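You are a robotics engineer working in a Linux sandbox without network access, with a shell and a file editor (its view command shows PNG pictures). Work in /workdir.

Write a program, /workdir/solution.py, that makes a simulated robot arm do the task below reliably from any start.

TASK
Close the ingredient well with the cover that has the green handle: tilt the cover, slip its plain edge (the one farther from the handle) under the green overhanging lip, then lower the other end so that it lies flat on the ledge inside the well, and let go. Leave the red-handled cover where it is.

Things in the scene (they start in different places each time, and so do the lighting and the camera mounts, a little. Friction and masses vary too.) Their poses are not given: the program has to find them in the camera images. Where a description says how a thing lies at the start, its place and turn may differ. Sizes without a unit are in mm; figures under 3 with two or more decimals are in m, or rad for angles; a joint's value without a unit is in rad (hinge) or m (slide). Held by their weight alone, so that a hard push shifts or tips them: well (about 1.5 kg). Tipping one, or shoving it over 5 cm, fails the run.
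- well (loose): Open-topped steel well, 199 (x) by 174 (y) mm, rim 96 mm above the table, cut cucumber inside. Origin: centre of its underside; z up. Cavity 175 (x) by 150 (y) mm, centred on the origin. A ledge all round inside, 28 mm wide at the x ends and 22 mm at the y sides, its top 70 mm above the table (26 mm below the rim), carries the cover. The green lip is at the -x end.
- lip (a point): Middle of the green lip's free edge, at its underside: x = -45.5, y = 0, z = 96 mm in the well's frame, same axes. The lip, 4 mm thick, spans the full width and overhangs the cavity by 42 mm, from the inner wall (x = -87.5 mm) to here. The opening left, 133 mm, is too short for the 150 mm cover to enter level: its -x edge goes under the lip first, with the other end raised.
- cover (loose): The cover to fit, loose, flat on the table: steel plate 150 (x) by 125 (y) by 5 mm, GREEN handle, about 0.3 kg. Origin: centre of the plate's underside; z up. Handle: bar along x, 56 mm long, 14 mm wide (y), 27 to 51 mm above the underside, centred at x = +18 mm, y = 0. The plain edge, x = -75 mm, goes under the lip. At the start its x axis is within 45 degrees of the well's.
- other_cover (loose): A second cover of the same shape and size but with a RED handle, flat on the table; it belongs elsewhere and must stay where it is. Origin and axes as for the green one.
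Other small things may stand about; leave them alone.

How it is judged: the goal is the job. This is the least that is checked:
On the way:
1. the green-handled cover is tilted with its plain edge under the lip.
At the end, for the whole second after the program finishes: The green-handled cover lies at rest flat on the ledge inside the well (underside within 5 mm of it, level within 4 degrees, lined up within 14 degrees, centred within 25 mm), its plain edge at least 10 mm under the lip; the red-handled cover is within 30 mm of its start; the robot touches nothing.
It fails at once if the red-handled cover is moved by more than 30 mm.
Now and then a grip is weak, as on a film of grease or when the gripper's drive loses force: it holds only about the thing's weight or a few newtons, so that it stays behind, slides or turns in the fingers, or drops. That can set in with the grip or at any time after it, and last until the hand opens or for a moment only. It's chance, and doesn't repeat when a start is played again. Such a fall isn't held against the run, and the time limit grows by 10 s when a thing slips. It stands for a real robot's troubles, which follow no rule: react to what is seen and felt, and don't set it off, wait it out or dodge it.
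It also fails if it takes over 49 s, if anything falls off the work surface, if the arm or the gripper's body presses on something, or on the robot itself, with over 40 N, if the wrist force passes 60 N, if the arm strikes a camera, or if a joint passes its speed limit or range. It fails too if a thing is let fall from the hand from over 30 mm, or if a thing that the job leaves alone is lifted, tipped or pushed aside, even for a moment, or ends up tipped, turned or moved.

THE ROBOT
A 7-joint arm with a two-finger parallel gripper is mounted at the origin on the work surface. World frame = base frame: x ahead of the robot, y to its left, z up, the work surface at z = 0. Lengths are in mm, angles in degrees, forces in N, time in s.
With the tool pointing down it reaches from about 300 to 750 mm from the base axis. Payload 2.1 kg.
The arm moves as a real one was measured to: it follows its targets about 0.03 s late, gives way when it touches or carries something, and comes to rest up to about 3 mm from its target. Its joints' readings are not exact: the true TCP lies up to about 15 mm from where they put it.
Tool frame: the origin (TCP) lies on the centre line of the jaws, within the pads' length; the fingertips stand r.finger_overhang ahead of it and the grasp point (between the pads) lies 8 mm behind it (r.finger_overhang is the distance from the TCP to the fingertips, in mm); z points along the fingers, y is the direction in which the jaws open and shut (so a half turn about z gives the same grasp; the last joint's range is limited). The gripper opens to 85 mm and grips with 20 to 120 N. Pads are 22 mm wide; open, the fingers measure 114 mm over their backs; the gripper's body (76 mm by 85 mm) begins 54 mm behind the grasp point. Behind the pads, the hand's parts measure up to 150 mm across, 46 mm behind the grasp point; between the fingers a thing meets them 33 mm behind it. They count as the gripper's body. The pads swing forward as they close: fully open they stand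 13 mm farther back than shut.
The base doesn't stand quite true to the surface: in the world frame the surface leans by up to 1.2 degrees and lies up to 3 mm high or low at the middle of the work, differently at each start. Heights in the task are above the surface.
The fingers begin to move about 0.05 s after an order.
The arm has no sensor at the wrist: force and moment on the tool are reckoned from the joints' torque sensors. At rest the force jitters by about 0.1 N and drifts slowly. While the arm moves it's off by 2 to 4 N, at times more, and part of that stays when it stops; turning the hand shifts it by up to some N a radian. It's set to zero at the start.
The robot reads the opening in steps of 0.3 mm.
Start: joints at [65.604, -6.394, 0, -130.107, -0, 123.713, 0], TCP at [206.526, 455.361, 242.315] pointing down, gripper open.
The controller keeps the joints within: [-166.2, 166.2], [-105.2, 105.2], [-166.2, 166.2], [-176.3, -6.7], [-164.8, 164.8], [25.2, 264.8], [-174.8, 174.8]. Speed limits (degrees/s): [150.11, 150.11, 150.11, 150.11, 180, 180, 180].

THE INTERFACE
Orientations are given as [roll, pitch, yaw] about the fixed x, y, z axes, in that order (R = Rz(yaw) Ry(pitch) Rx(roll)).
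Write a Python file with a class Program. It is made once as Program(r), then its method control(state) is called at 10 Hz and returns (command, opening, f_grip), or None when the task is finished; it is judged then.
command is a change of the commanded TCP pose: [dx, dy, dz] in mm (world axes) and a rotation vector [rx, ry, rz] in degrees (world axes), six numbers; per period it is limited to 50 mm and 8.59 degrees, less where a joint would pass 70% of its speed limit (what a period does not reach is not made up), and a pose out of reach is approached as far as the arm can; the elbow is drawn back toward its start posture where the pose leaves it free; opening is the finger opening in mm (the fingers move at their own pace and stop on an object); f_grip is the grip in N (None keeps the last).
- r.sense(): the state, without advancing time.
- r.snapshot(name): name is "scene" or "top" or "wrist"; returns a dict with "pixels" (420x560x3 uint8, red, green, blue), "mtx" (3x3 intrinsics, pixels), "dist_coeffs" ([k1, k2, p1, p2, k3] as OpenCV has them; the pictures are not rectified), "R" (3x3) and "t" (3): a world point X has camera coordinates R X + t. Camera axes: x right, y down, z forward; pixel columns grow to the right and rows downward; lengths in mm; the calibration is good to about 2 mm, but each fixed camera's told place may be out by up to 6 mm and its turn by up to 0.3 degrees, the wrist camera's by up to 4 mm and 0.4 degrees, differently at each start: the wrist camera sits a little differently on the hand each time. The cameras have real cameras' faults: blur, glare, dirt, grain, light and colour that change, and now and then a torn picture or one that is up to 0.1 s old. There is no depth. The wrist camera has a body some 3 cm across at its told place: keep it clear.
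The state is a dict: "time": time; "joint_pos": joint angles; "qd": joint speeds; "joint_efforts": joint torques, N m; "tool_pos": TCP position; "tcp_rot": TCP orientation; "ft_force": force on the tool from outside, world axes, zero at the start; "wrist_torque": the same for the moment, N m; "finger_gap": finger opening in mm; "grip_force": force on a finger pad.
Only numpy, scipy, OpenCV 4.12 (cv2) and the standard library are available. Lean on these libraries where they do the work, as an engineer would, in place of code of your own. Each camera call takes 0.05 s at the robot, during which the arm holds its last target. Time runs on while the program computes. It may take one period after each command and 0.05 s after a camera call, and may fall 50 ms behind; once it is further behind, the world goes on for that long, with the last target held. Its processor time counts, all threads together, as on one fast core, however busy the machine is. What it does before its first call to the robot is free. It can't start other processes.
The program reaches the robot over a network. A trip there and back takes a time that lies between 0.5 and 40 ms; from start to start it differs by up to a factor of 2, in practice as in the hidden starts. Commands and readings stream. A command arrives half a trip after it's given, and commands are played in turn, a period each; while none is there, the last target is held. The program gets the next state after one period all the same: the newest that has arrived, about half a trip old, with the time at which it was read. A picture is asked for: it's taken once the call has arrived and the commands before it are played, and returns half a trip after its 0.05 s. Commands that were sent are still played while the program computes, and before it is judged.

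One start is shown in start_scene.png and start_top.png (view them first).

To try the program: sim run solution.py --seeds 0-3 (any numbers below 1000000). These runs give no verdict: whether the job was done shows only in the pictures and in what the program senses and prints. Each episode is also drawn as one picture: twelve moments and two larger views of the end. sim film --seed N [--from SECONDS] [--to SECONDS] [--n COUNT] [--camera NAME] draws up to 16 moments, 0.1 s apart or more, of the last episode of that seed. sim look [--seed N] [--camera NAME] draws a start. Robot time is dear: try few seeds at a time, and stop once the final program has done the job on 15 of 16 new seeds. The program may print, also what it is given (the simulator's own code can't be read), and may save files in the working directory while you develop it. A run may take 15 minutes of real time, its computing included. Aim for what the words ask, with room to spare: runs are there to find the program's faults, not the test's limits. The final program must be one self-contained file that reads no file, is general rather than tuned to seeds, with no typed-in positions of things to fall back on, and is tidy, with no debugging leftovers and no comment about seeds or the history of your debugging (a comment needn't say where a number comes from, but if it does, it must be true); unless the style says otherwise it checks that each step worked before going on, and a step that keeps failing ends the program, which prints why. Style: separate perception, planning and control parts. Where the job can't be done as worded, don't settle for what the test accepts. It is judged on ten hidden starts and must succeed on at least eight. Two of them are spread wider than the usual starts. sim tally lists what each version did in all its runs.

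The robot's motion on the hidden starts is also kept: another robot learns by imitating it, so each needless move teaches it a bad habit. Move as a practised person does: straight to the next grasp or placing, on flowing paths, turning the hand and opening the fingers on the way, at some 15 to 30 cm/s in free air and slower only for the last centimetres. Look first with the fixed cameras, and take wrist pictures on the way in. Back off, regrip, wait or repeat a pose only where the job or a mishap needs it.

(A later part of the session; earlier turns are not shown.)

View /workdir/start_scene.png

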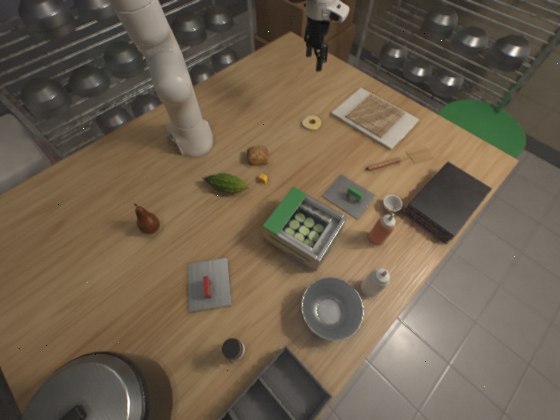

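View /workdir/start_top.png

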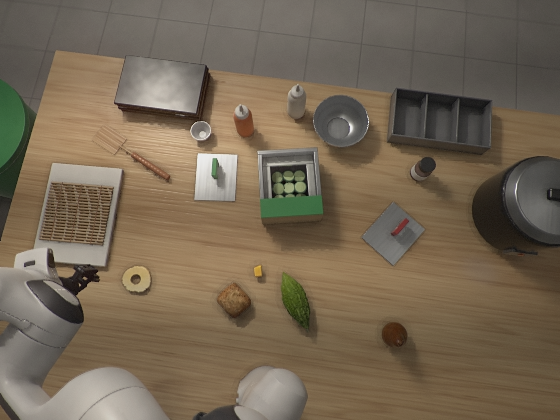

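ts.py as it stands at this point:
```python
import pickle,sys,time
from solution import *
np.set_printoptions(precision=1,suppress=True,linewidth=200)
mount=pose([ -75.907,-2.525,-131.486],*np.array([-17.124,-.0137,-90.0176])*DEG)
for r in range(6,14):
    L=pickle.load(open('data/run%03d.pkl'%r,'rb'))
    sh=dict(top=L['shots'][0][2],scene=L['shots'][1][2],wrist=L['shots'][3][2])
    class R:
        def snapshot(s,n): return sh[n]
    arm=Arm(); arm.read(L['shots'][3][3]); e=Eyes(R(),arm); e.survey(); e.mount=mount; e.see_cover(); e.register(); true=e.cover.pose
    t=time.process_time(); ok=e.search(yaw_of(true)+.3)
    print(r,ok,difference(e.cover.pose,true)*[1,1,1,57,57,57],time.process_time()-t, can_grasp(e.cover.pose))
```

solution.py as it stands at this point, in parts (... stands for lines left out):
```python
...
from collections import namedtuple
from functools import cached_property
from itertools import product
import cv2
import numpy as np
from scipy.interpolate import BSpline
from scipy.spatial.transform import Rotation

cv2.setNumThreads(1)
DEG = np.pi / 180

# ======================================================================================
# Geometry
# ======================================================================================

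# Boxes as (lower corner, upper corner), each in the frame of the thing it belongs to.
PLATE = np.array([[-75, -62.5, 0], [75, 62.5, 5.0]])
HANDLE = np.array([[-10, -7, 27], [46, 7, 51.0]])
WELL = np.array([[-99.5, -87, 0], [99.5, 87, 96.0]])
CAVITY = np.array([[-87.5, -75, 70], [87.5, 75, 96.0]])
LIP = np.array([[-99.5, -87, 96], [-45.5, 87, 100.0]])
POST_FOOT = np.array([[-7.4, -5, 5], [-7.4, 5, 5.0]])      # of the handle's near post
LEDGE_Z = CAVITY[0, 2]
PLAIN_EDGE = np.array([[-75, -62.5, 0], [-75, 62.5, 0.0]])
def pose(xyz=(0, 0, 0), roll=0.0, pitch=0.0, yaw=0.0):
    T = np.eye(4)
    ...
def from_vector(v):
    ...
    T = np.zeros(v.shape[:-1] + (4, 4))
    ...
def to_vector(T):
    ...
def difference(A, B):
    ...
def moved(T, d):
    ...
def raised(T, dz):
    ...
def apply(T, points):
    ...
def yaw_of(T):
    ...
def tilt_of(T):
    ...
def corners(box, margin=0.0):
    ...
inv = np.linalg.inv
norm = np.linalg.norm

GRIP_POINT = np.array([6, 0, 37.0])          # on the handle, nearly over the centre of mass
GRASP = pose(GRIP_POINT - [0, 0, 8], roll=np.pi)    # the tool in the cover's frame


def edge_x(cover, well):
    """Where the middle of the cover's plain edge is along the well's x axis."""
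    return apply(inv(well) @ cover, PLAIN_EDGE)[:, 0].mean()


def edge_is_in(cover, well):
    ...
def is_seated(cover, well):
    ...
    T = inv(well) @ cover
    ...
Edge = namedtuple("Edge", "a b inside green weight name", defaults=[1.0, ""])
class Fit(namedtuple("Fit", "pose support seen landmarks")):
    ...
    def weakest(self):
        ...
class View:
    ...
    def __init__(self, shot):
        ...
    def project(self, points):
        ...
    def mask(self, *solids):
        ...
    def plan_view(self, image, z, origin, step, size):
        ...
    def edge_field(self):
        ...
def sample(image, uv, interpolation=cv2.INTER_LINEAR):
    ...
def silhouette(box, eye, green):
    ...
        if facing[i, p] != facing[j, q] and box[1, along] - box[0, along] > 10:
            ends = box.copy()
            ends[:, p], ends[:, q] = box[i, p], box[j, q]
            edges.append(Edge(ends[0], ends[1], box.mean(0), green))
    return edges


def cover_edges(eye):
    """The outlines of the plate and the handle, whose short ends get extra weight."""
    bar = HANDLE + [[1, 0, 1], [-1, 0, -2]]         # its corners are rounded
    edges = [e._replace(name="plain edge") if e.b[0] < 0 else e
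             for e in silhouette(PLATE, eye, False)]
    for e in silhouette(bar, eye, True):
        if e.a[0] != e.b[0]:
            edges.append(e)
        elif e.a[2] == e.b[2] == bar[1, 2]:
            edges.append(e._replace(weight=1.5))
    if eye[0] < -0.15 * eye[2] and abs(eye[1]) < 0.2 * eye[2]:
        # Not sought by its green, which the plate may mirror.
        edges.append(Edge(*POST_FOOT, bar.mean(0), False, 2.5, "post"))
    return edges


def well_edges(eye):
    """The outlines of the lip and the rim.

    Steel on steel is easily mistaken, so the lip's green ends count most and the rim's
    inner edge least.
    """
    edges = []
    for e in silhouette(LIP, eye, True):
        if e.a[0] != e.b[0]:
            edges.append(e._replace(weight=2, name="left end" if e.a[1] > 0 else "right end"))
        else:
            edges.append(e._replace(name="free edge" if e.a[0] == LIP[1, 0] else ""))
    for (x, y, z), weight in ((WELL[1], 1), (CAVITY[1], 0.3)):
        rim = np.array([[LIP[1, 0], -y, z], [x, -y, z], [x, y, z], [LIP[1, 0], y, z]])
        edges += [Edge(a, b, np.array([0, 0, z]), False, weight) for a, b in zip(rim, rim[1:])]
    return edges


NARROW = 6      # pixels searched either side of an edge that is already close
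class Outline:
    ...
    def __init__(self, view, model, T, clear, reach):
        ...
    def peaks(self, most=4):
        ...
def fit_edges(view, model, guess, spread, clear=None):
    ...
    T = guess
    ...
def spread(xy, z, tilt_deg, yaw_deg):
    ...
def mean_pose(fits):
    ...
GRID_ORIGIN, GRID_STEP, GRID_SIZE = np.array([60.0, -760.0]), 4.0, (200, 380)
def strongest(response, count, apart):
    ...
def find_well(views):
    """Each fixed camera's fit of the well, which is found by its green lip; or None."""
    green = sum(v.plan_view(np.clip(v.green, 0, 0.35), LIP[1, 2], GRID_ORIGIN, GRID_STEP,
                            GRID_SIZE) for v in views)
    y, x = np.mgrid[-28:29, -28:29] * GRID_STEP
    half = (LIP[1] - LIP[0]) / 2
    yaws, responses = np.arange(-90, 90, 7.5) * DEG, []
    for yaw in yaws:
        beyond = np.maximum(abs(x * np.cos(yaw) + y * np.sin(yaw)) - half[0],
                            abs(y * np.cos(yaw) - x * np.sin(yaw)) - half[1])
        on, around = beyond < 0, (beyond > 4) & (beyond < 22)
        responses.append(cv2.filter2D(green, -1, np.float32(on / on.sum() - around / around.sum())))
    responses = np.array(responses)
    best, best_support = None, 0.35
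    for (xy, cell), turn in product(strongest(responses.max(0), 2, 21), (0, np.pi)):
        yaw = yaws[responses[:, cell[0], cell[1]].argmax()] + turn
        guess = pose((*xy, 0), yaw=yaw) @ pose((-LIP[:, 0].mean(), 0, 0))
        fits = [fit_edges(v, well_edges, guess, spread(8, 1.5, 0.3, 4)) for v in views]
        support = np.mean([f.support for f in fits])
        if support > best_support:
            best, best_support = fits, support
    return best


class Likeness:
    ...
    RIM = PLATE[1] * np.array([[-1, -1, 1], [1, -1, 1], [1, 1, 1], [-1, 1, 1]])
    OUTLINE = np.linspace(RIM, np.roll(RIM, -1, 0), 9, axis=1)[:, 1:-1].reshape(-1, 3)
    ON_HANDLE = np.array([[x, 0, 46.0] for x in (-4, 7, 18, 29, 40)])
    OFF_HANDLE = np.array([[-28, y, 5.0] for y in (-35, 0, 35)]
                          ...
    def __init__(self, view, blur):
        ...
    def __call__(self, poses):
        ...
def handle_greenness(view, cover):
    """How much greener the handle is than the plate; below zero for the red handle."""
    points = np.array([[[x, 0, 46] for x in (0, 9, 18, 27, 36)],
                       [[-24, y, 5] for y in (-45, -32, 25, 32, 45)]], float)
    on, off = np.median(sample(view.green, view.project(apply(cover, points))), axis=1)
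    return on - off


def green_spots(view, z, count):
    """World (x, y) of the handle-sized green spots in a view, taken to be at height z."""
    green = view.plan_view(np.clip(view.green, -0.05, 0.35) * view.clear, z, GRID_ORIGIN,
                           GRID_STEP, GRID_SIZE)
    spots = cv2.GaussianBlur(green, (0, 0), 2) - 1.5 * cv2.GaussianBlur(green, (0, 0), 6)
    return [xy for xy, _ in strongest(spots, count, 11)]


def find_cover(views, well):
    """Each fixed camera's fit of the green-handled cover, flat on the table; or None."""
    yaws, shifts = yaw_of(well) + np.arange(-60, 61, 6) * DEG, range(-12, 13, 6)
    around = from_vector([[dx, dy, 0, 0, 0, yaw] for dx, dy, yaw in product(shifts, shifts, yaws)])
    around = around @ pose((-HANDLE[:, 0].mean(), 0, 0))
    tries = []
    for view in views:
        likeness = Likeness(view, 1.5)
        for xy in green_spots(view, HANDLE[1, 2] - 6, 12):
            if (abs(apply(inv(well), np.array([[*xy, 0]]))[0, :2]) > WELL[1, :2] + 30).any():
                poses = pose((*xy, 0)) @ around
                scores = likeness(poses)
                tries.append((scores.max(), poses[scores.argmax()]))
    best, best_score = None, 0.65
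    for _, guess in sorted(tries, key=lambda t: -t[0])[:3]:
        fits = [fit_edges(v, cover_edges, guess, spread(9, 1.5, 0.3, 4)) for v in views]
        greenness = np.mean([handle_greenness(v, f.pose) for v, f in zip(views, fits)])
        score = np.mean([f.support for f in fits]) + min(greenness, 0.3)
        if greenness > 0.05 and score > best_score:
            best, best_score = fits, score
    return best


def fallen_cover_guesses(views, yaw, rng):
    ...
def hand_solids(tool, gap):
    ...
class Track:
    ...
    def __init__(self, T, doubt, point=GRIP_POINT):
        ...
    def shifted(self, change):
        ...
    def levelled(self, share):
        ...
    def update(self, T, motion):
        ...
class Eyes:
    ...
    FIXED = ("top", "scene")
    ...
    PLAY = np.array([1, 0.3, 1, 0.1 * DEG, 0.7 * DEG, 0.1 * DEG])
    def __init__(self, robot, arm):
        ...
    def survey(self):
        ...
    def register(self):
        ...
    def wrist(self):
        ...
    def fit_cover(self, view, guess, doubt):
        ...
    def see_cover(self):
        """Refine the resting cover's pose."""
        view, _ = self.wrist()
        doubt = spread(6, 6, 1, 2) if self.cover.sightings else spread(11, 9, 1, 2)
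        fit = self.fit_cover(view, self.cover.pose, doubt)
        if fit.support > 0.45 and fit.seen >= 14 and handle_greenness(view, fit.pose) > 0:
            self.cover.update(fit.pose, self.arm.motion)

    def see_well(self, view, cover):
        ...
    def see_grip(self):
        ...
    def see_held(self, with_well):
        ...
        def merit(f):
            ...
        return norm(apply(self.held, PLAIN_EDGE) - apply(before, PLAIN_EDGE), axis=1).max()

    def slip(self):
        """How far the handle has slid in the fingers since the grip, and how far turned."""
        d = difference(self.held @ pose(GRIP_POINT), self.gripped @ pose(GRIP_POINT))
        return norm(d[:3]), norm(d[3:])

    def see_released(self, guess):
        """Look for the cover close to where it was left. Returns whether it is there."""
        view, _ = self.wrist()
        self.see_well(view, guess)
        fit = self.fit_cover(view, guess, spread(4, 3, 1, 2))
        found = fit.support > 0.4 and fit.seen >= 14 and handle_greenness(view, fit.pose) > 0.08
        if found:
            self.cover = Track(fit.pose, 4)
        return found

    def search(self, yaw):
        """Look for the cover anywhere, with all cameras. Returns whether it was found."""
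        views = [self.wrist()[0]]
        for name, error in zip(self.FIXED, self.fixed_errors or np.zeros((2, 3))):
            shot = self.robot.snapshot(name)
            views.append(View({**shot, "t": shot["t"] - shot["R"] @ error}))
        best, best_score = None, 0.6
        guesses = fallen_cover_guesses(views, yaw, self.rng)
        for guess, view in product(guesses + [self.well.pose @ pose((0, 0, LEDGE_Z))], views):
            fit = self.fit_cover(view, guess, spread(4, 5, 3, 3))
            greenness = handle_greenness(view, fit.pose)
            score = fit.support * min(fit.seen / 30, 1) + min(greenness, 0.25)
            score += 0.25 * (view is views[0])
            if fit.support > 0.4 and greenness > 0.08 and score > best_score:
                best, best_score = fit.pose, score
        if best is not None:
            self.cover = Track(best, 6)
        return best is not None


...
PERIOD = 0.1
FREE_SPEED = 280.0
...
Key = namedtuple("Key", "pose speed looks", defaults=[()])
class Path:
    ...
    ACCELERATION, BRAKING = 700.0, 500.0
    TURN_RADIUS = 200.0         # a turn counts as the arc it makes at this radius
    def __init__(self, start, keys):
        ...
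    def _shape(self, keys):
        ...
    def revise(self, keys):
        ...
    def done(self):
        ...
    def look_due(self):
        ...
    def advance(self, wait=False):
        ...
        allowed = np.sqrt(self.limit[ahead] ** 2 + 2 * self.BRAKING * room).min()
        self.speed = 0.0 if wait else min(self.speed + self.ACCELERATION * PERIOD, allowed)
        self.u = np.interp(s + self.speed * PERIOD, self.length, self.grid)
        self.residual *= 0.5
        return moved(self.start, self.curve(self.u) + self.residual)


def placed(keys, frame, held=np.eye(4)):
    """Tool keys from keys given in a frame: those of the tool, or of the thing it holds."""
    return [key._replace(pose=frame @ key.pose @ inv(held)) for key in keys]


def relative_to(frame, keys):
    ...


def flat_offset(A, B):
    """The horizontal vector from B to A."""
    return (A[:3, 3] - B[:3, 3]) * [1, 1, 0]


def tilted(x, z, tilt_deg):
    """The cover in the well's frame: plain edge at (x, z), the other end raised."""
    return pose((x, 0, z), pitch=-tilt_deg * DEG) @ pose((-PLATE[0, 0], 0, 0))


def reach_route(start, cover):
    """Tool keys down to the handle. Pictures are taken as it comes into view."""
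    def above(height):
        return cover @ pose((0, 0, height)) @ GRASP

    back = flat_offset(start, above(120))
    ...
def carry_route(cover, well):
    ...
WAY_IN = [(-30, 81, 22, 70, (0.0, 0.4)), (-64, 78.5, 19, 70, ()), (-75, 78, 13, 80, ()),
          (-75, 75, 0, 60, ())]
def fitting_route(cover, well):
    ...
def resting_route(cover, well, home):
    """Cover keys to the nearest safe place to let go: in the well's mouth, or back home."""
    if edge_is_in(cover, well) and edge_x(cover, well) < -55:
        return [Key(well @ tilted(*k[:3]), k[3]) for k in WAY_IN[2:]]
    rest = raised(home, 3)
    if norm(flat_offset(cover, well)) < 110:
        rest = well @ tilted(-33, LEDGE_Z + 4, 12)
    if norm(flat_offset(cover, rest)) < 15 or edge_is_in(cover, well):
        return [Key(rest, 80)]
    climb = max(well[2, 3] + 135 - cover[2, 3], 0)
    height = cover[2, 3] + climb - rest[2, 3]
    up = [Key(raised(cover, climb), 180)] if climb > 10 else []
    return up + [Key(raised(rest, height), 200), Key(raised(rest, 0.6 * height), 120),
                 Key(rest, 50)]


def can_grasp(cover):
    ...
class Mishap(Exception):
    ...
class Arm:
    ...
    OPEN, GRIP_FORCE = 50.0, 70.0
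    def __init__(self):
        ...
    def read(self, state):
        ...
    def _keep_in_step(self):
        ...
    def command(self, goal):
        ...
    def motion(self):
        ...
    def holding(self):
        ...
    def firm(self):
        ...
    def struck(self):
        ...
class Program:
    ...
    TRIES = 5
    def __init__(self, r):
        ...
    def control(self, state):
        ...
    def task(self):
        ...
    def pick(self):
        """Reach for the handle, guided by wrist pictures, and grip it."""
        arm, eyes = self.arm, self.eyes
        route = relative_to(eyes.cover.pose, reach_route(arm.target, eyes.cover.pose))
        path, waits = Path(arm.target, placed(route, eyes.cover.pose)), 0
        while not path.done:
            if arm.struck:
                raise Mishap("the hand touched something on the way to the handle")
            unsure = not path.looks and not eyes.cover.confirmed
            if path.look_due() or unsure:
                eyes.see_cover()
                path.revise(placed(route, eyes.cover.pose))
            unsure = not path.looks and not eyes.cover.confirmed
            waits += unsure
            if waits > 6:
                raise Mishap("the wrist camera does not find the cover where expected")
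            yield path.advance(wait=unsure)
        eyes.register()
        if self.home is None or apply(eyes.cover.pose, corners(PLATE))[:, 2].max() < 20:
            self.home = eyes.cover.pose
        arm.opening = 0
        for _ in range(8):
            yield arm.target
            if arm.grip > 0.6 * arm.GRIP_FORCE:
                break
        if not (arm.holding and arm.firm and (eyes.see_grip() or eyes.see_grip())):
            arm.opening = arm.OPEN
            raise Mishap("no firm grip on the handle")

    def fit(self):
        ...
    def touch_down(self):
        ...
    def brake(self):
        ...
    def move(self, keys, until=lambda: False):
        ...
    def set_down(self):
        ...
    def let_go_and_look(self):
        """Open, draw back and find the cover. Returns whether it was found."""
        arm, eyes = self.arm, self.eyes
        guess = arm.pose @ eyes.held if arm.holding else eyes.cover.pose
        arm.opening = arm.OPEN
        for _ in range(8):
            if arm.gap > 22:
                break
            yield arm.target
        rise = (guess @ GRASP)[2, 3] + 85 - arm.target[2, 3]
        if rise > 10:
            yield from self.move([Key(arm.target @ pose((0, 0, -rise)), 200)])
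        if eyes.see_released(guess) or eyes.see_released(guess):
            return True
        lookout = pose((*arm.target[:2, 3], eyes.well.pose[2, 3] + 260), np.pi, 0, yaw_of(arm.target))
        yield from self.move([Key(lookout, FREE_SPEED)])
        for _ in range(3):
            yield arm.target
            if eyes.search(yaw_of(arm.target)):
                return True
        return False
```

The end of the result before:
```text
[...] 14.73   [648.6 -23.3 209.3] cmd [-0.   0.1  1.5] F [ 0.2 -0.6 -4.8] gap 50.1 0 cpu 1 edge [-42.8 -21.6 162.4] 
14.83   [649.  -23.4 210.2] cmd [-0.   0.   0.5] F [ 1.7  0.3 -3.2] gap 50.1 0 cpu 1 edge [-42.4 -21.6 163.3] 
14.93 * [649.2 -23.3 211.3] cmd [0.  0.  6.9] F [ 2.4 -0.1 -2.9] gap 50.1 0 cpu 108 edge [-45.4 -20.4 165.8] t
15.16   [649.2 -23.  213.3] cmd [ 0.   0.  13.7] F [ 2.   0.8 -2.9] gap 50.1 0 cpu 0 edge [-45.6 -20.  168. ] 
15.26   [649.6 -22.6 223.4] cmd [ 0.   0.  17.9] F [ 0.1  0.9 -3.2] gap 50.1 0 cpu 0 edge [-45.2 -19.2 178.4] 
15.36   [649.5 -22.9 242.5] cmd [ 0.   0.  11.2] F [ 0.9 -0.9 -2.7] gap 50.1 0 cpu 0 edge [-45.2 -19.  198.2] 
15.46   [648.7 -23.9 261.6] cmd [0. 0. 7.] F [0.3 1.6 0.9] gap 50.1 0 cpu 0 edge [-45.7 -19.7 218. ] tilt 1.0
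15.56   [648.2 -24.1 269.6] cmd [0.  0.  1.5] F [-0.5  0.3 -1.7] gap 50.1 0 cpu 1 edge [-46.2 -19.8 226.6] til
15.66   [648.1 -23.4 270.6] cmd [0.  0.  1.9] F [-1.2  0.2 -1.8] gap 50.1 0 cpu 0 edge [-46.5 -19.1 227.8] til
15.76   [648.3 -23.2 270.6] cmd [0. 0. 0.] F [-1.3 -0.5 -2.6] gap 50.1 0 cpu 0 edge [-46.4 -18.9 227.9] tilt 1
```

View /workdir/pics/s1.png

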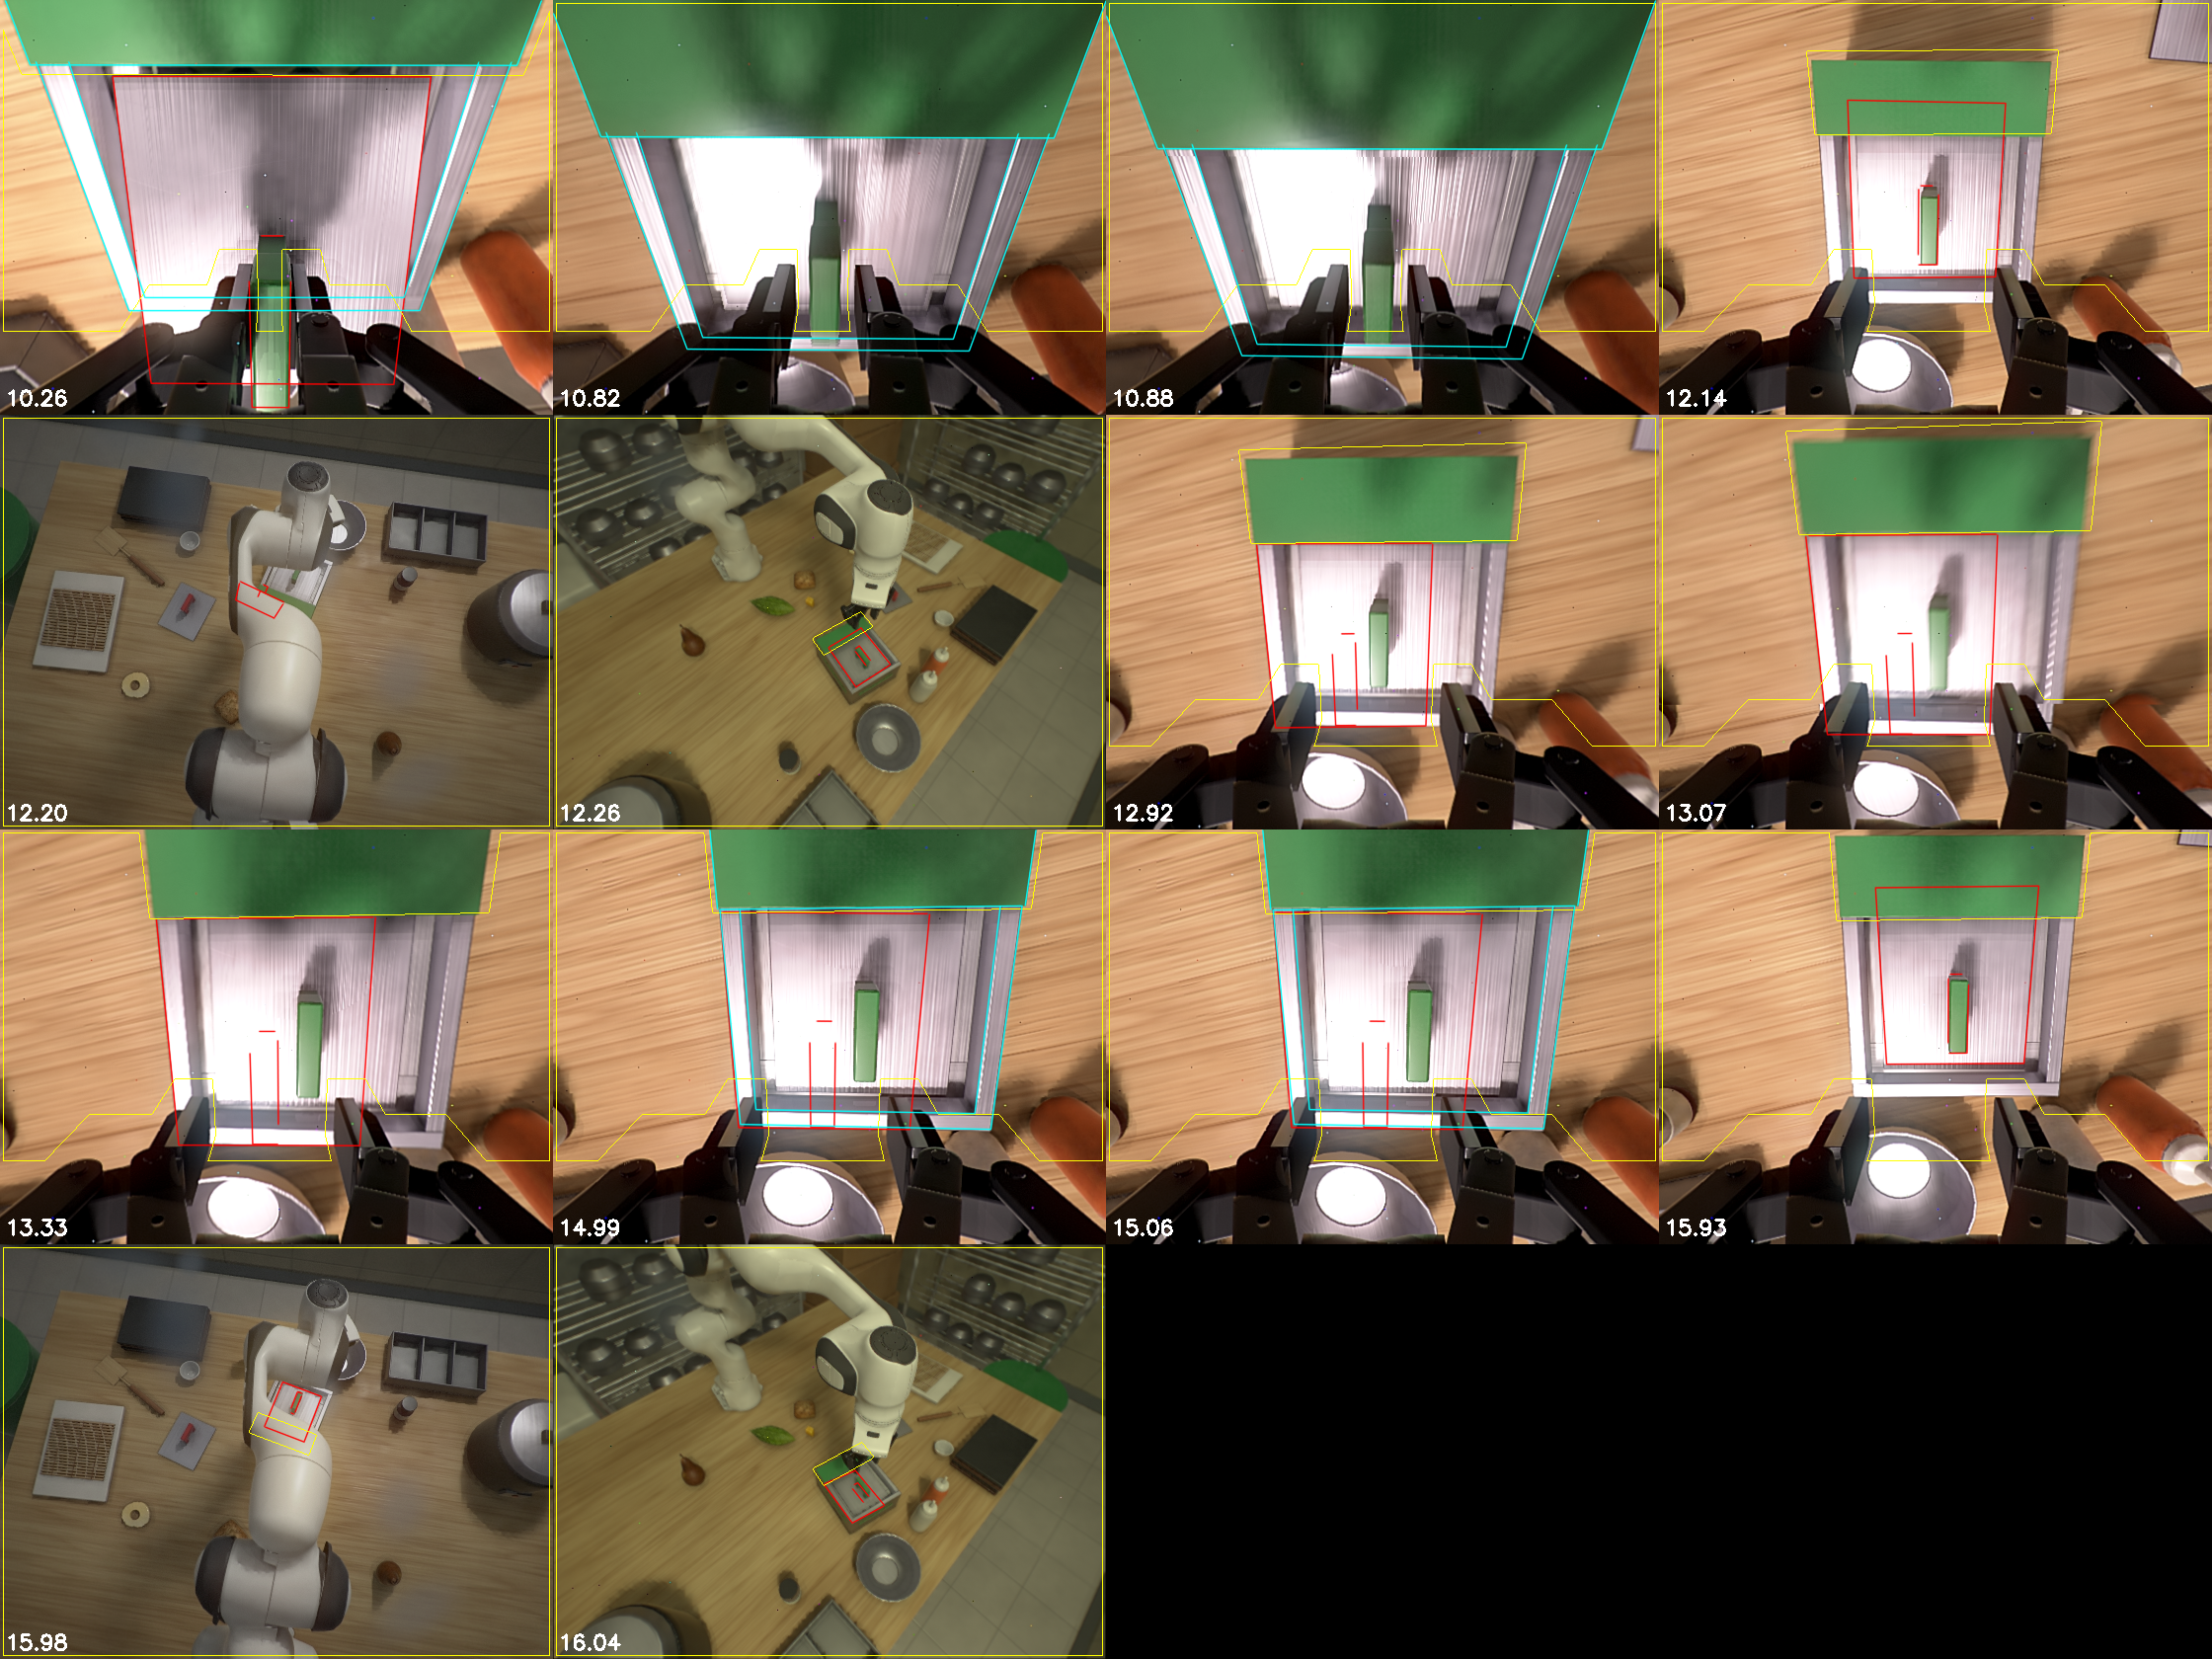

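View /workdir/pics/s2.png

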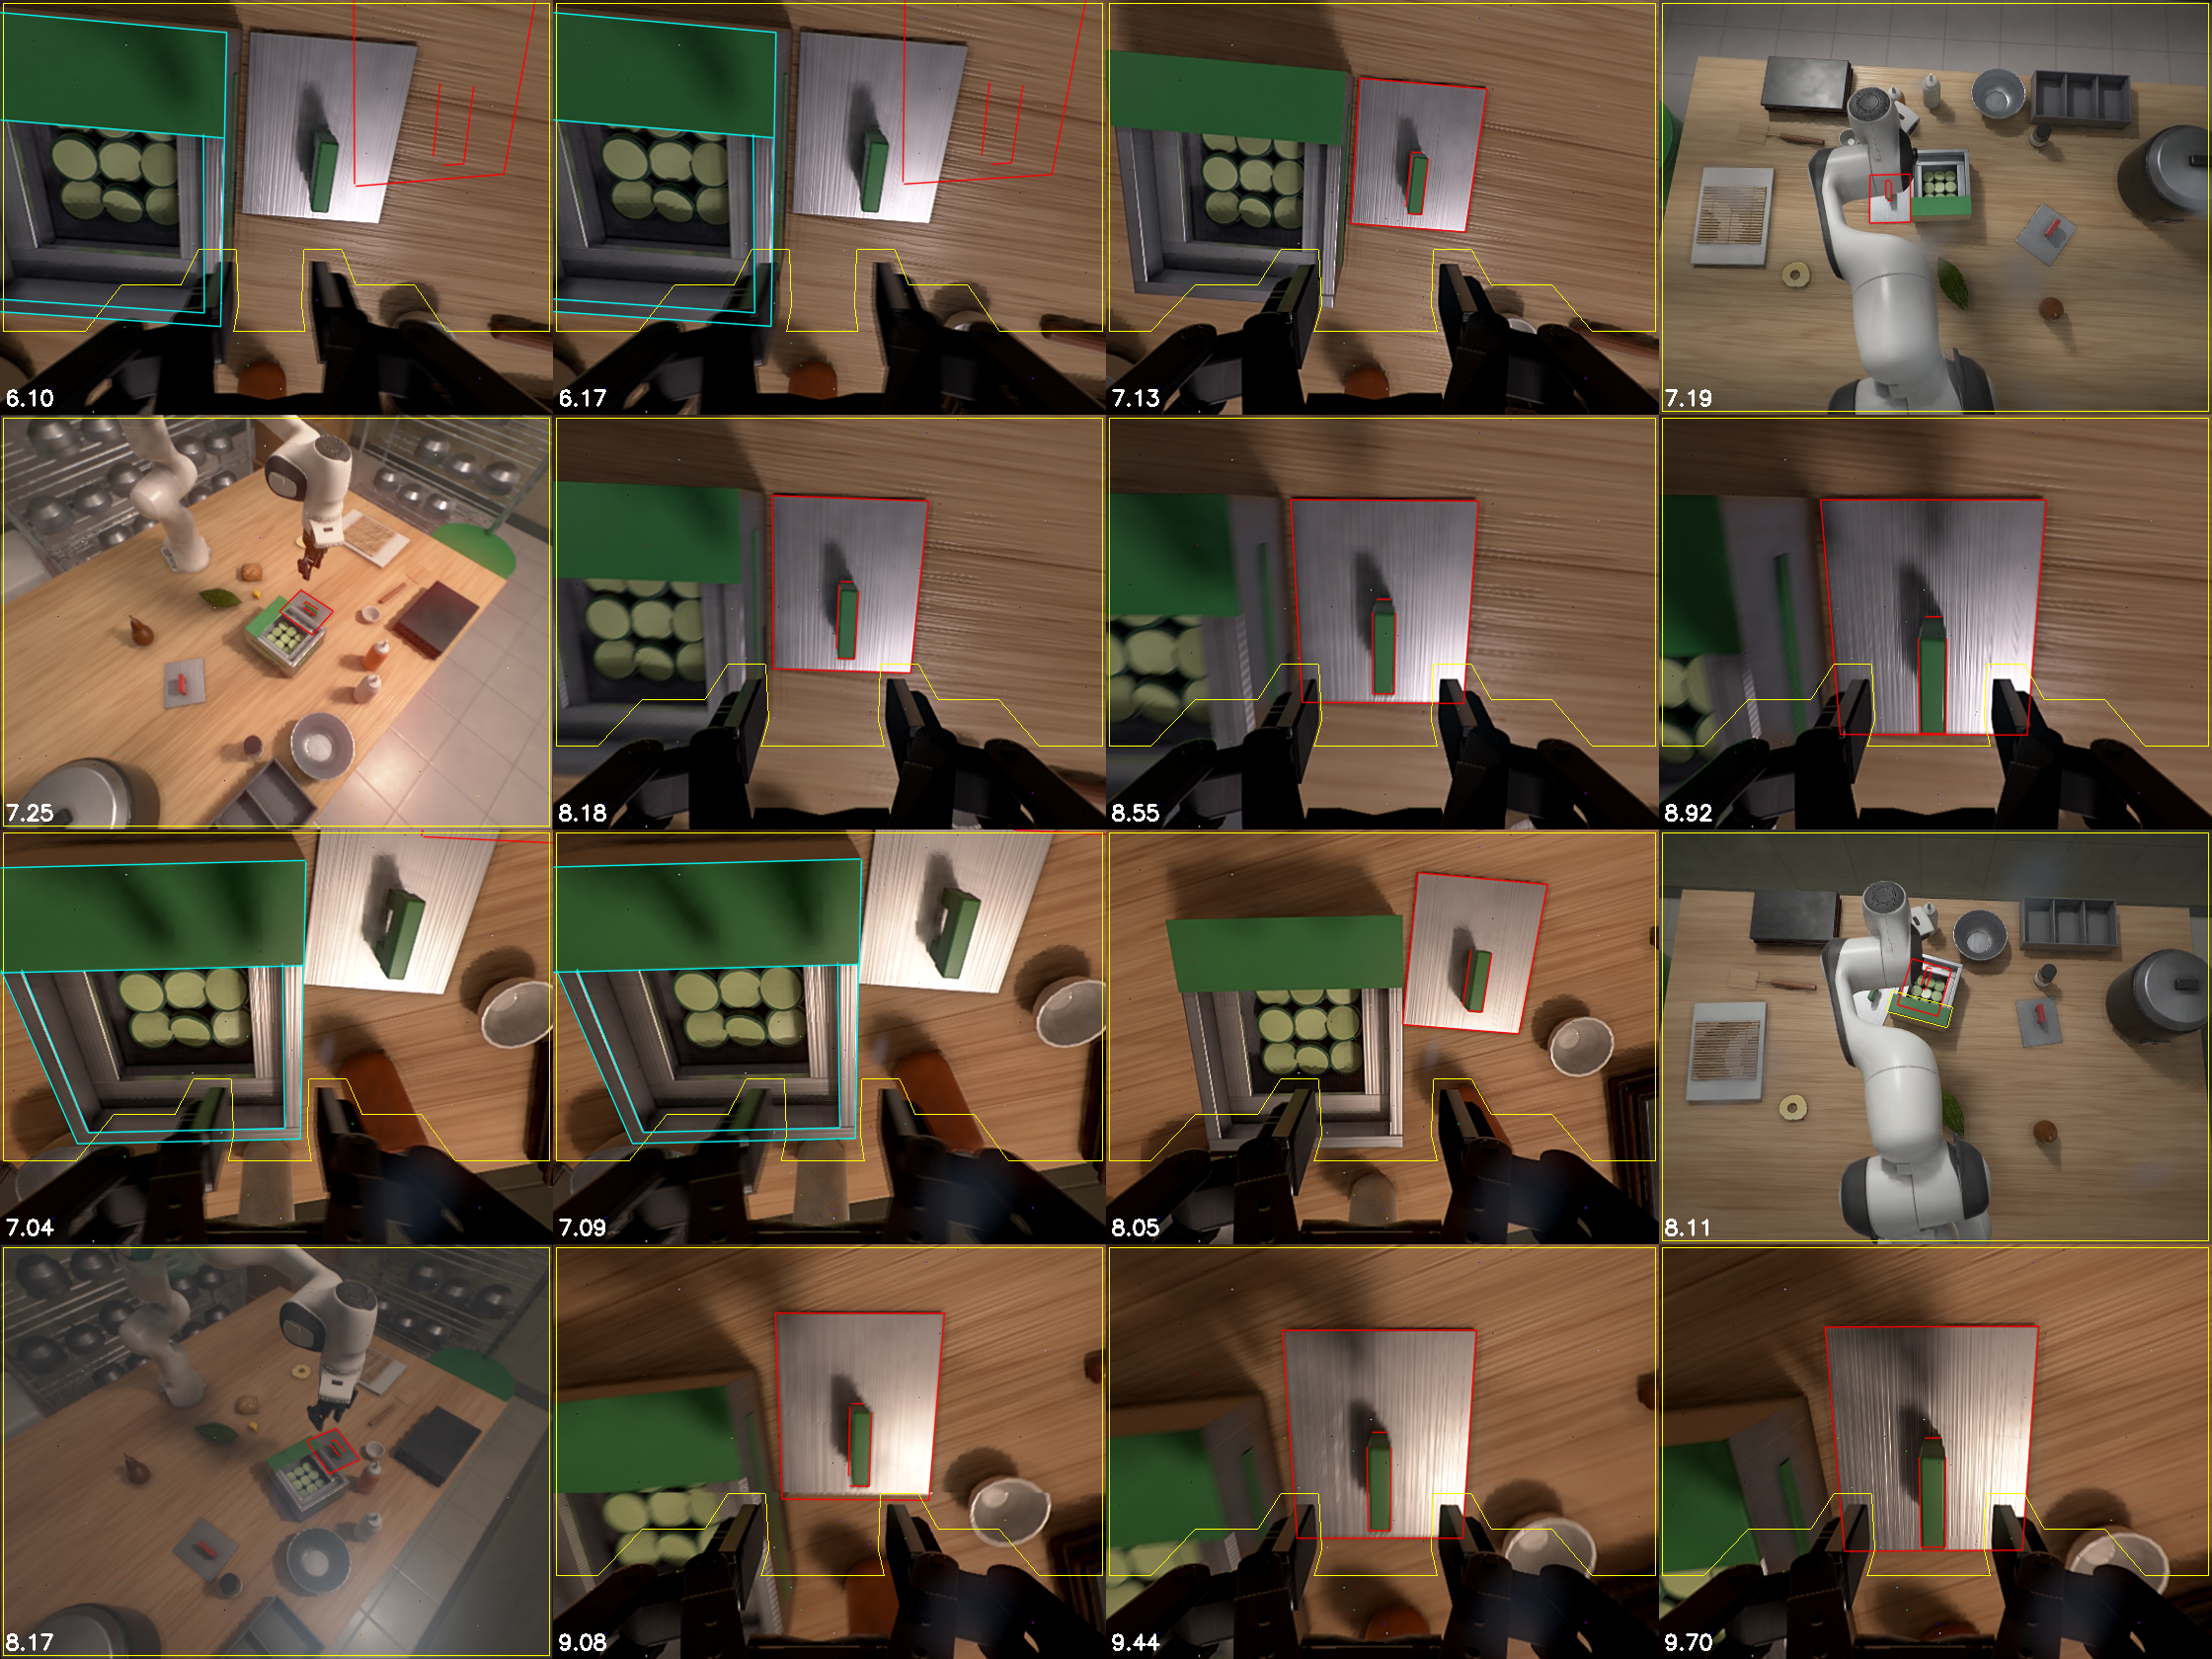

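```bash
cd /workdir; python3 - <<'E'
exec(open('ed.py').read())
rep('''    """The outlines of the plate and the handle, whose short ends get extra weight."""''','''    """The outlines of the plate and the handle, which counts more: the well is steel too."""''')
rep('''        if e.a[0] != e.b[0]:
            edges.append(e)
        elif e.a[2] == e.b[2] == bar[1, 2]:
            edges.append(e._replace(weight=1.5))
''','''        if e.a[0] != e.b[0]:
            edges.append(e._replace(weight=1.5))
        elif e.a[2] == e.b[2] == bar[1, 2]:
            edges.append(e._replace(weight=2.5))
''')
rep('''        if fit.support > 0.45 and fit.seen >= 14 and handle_greenness(view, fit.pose) > 0:
''','''        if is_cover(view, fit):
''')
rep('''def green_spots(''','''def is_cover(view, fit):
    """Whether a fit is to be believed. A clear outline makes up for a smeared handle."""
    greenness = handle_greenness(view, fit.pose)
    return fit.seen >= 14 and ((fit.support > 0.42 and greenness > 0.08)
                               or (fit.support > 0.6 and greenness > -0.1))


def green_spots(''')
between('''    def see_released''','''    def search''','''    def fits_in_well(self, view):
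        """Fits of the cover's two likely poses in the well: seated, or leaning on the rim."""
        return [self.fit_cover(view, self.well.pose @ T, spread(7, 0.7, 0.4, 3))
                for T in (pose((0, 0, LEDGE_Z)), LEANING)]

    def see_released(self, guess):
        """Look for the cover close to where it was left. Returns whether it is there."""
        view, _ = self.wrist()
        self.see_well(view, guess)
        fits = [self.fit_cover(view, guess, spread(4, 3, 1, 2))]
        if edge_is_in(guess, self.well.pose):
            fits += self.fits_in_well(view)
        fit = max(fits, key=lambda f: f.support)
        if not is_cover(view, fit):
            return False
        self.cover = Track(fit.pose, 4)
        return True

''')
between('''        best, best_score = None, 0.6
''','''def placed''' if False else '''# ======================================================================================
# Planning''','''        fits = [(views[0], fit) for fit in self.fits_in_well(views[0])]
        for guess, view in product(fallen_cover_guesses(views, yaw, self.rng), views):
            fits.append((view, self.fit_cover(view, guess, spread(4, 5, 3, 3))))
        scored = [(fit.support * min(fit.seen / 30, 1) + 0.25 * (view is views[0]), fit.pose)
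                  for view, fit in fits if fit.support > 0.42 and is_cover(view, fit)]
        score, best = max(scored, key=lambda s: s[0], default=(0, None))
        if score < 0.4:
            return False
        self.cover = Track(best, 6)
        return True


''')
rep("for view, fit in fits if fit.support > 0.42 and is_cover(view, fit)]","for view, fit in fits if is_cover(view, fit)]")
t='''def tilted(x, z, tilt_deg):
    """The cover in the well's frame: plain edge at (x, z), the other end raised."""
    return pose((x, 0, z), pitch=-tilt_deg * DEG) @ pose((-PLATE[0, 0], 0, 0))


'''
rep(t,'')
rep('''def edge_x(''',t+'''LEANING = tilted(-35, LEDGE_Z, 12)      # plain edge on the ledge, the other end on the rim


def edge_x(''')
rep("rest = well @ tilted(-33, LEDGE_Z + 4, 12)","rest = raised(well @ LEANING, 4)")
rep('''        route = relative_to(eyes.cover.pose, reach''','''        eyes.held = None
        route = relative_to(eyes.cover.pose, reach''')
rep('''        guess = arm.pose @ eyes.held if arm.holding else eyes.cover.pose
''','''        guess = eyes.cover.pose
        if eyes.held is not None:
            carried = arm.pose @ eyes.held
            if arm.holding or edge_is_in(carried, eyes.well.pose):
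                guess = carried
            elif norm(flat_offset(carried, guess)) > 30:        # it fell on the way
                guess = None
''')
between('''        rise = (guess @ GRASP)''','''        yield from self.move([Key(lookout''','''        if guess is not None:
            rise = (guess @ GRASP)[2, 3] + 85 - arm.target[2, 3]
            if rise > 10:
                yield from self.move([Key(arm.target @ pose((0, 0, -rise)), 200)])
            if eyes.see_released(guess) or eyes.see_released(guess):
                return True
        lookout = pose((*arm.target[:2, 3], eyes.well.pose[2, 3] + 260), roll=np.pi,
                       yaw=yaw_of(arm.target))
''')
save()
E
cat > re.py.txt <<'E'
import pickle,sys,time
import solution
from solution import *
np.set_printoptions(precision=1,suppress=True,linewidth=200)
mount=pose([ -75.907,-2.525,-131.486],*np.array([-17.124,-.0137,-90.0176])*DEG)
last=[]; fe=solution.fit_edges
def f2(*a):
    f=fe(*a); last.append(f); return f
solution.fit_edges=f2
for r in map(int,sys.argv[1:]):
    L=pickle.load(open('data/run%03d.pkl'%r,'rb')); S=L['shots']; out=[]
    class R:
        def snapshot(s,n): return sh[n]
    arm=Arm(); e=Eyes(R(),arm); e.mount=mount
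    for k in range(3,len(S)):
        n,i,x,st=S[k]; F=[f for f in L['fits'] if f[0]==k]
        if n!='wrist' or st['finger_gap']<45: continue
        arm.read(st); sh={'wrist':x}; last.clear()
        W=[f for f in F if f[1]=='well_edges']; C=[f for f in F if f[1]=='cover_edges']
        e.well=Track(W[0][2] if W else L['steps'][i][6],2,LIP[1]*[1,0,1])
        rel=lambda T:to_vector(inv(e.well.pose)@T)*[1,1,1,57,57,57]
        if k+1<len(S) and S[k+1][0]=='top':
            sh.update(top=S[k+1][2],scene=S[k+2][2]); e.fixed_errors=[(f[4][:3,:3].T@(S[j][2]['t']-f[4][:3,3])) for j in (k+1,k+2) for f in [g for g in L['fits'] if g[0]==j][:1]]
            ok=e.search(yaw_of(C[-1][2])); print(r,'  search',st['time'],ok,rel(e.cover.pose),is_seated(e.cover.pose,e.well.pose))
        elif W:
            ok=e.see_released(C[0][2]); print(r,'release',st['time'],ok,ok and rel(e.cover.pose),ok and is_seated(e.cover.pose,e.well.pose),['%.2f'%f.support for f in last[1:]])
        else:
            e.cover=Track(C[0][2],5); e.see_cover(); out.append('%s%.2f'%('' if e.cover.sightings else 'X',last[0].support)+'(%.1f)'%norm(difference(last[0].pose,C[0][3][0])[:3]))
    print(r,'    see_cover',' '.join(out))
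E
OMP_NUM_THREADS=1 OPENBLAS_NUM_THREADS=1 python3 - $(seq 2 24) < re.py.txt
```

```text
2 release 10.6917 True [ 0.5  1.4 68.7  0.2  0.9 -0.1] True ['0.75', '0.72', '0.36']
2     see_cover 0.72(0.2) 0.81(0.2) 0.73(0.2)
3 release 12.0 True [ 0.3  0.3 69.1 -0.1  0.6 -0. ] True ['0.90', '0.87', '0.23']
3     see_cover 0.84(0.1) 0.71(1.5) 0.93(0.0)
4 release 12.4667 True [ 4.3  1.4 67.7  0.   0.9 -0.1] True ['0.74', '0.65', '0.24']
4     see_cover 0.75(0.7) 0.83(0.6) 0.85(0.4)
5 release 9.0167 True [ 43.5   2.1  86.7   0.6 -11.8  -0.5] False ['0.78', '0.19', '0.80']
5 release 14.8167 True [ 4.2  2.  68.7  0.7  0.7 -0.1] True ['0.82', '0.78', '0.21']
5     see_cover 0.77(0.0) 0.70(0.7) 0.65(0.6) 0.81(0.0) 0.74(0.3)
6 release 10.1583 True [ 2.3  1.1 67.4 -0.   0.8 -0.1] True ['0.75', '0.65', '0.25']
6     see_cover 0.77(1.1) 0.82(0.0) 0.68(3.5)
7 release 11.75 True [ 2.8  0.7 67.2  0.5  0.6 -0.2] True ['0.80', '0.71', '0.20']
7     see_cover 0.55(0.0) 0.78(0.2) 0.79(0.0)
8 release 11.0167 True [ 2.1  0.3 67.7 -0.3  1.   0.2] True ['0.80', '0.68', '0.26']
8     see_cover 0.86(0.1) 0.85(0.0) 0.80(0.2)
9 release 10.6167 True [ 1.1  1.  68.3 -0.5  0.9  0.2] True ['0.83', '0.76', '0.22']
9     see_cover 0.82(0.2) 0.87(0.1) 0.81(0.1)
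10 release 10.325 True [ 1.7  0.9 68.1 -0.3  1.   0. ] True ['0.84', '0.76', '0.30']
10     see_cover 0.80(0.1) 0.60(0.3) 0.69(2.8)
11 release 5.6583 True [-26.2 440.9  -0.6  -0.2   0.6  11.8] False ['0.84']
11 release 14.0583 True [ 2.1 -0.  68.6 -0.5  0.8 -0. ] True ['0.78', '0.72', '0.33']
11     see_cover 0.84(0.3) 0.89(0.3) 0.81(0.1) 0.82(0.1) 0.80(0.2)
12 release 13.9 True [ 1.9  0.8 67.4 -0.2  0.9 -0.1] True ['0.76', '0.69', '0.29']
12     see_cover 0.78(0.2) 0.76(0.2) 0.77(0.1)
13 release 11.7167 True [ 0.5  0.6 68.6  0.4  0.9 -0.2] True ['0.80', '0.74', '0.26']
13     see_cover 0.84(0.2) 0.89(0.1) 0.75(0.2)
14 release 6.4417 False False False ['0.06']
14   search 7.4 True [-19.2 138.9  -1.6  -0.7  -0.7  -2.8] False
14 release 14.9667 True [-112.2  351.8   -5.    -0.3   -1.2   -2.6] False ['0.82']
14 release 23.1417 True [ 9.5  5.4 68.1 -0.9  1.2 -0.5] True ['0.71', '0.57', '0.23']
14     see_cover 0.50(0.7) 0.77(0.1) 0.77(0.3) 0.90(0.1) 0.88(0.2) 0.89(0.1) 0.79(0.1)
15 release 5.8833 False False False ['0.27']
15   search 6.85 True [-165.1  148.    -2.8    0.8   -0.9   12.9] False
15 release 16.125 True [-1.  -0.5 73.1 -0.8  0.7 -0.2] True ['0.61', '0.48', '0.25']
15     see_cover 0.60(0.7) 0.79(0.1) 0.71(0.0) 0.86(0.0) 0.82(0.0)
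16 release 8.6 False False False ['0.00']
16   search 9.6583 True [ -6.1 -66.2  97.2   0.5   2.8   2. ] False
16 release 17.525 True [ 1.8  1.9 68.3  0.2  0.9 -0.2] True ['0.80', '0.73', '0.24']
16     see_cover 0.80(0.1) 0.86(0.1) 0.74(0.1) 0.89(0.0) 0.74(0.1)
17 release 6.325 False False False ['0.00']
17   search 7.3833 True [11.7 37.  99.  -0.1  2.8 -2.3] False
17 release 14.8667 True [ 1.3  0.4 68.3  0.   0.8  0. ] True ['0.78', '0.72', '0.36']
17     see_cover 0.75(0.4) 0.81(0.2) 0.79(0.3) 0.88(0.2) 0.83(0.3)
18 release 6.65 False False False ['0.00']
18   search 7.7167 True [36.2  9.  96.4 -0.3  0.6 -1. ] False
18 release 13.1167 True [ 44.2   8.1  87.9  -0.1 -11.8  -0.5] False ['0.68', '0.12', '0.67']
18 release 18.5167 True [ 1.3  1.  67.8  0.3  1.  -0.1] True ['0.71', '0.63', '0.19']
18     see_cover 0.74(0.3) 0.79(0.3) 0.83(0.0) 0.74(0.0) 0.76(0.0) 0.65(2.5) 0.64(1.2)
19   search 8.2167 True [ 39.6  -0.8  84.5  -0.5 -11.4  -0.1] False
19 release 14.3083 True [ 0.6  0.3 68.6 -0.3  0.6  0.1] True ['0.78', '0.74', '0.23']
19     see_cover 0.79(0.1) 0.67(0.6) 0.73(0.2) 0.86(0.1) 0.84(0.1)
20 release 7.0917 False False False ['0.00']
20   search 8.0583 True [  6.6 152.8  -6.8  -0.9  -1.    0.3] False
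20 release 16.55 True [ 3.   0.2 67.8 -0.9  0.5 -0.2] True ['0.84', '0.75', '0.28']
20     see_cover 0.80(0.1) 0.88(0.0) 0.79(2.1) 0.94(0.1) 0.92(0.0) 0.86(0.0)
21 release 7.0917 False False False ['0.00']
21   search 8.05 True [-56.8 160.5  -1.    0.4  -0.1  -5.9] False
21 release 16.525 True [ 2.2  1.  67.1 -0.3  0.9  0.3] True ['0.84', '0.68', '0.21']
21     see_cover 0.75(0.1) 0.76(0.1) 0.58(2.7) 0.72(0.1) 0.78(0.1) 0.76(0.0)
22 release 6.1667 False False False ['0.05']
22   search 7.1333 True [-23.1 153.6  -1.1  -0.1  -0.1   0. ] False
22 release 15.5667 True [ 2.8  0.3 67.5 -0.2  1.3  0.2] True ['0.86', '0.72', '0.22']
22     see_cover 0.83(0.1) 0.77(0.0) 0.70(0.0) 0.86(0.0) 0.81(0.1) 0.74(0.0)
23   search 12.1417 True [10.9 -2.8 70.   0.   0.1 -0.7] True
23 release 14.9917 True [ 9.9 -0.4 69.6  0.3  0.1 -0.9] True ['0.29', '0.51', '0.20']
23 release 15.0583 True [ 9.7 -0.2 69.6  0.4 -0.  -0.9] True ['0.28', '0.50', '0.19']
23   search 15.925 True [10.  -1.2 69.8  0.1  0.1 -0.5] True
23     see_cover 0.85(0.0) 0.67(0.1) 0.63(0.1) 0.52(22.5) X0.47(23.1) X0.45(22.7)
24 release 8.775 False False False ['0.04']
24   search 9.8417 True [ 44.4 -35.7  97.1   0.   -0.4   0.3] False
24 release 17.1667 True [ 2.2  0.2 69.   0.1  0.8 -0.5] True ['0.79', '0.75', '0.18']
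24     see_cover 0.84(0.1) 0.72(0.1) 0.84(0.0) 0.76(0.2) 0.88(0.0) 0.78(0.1)
```

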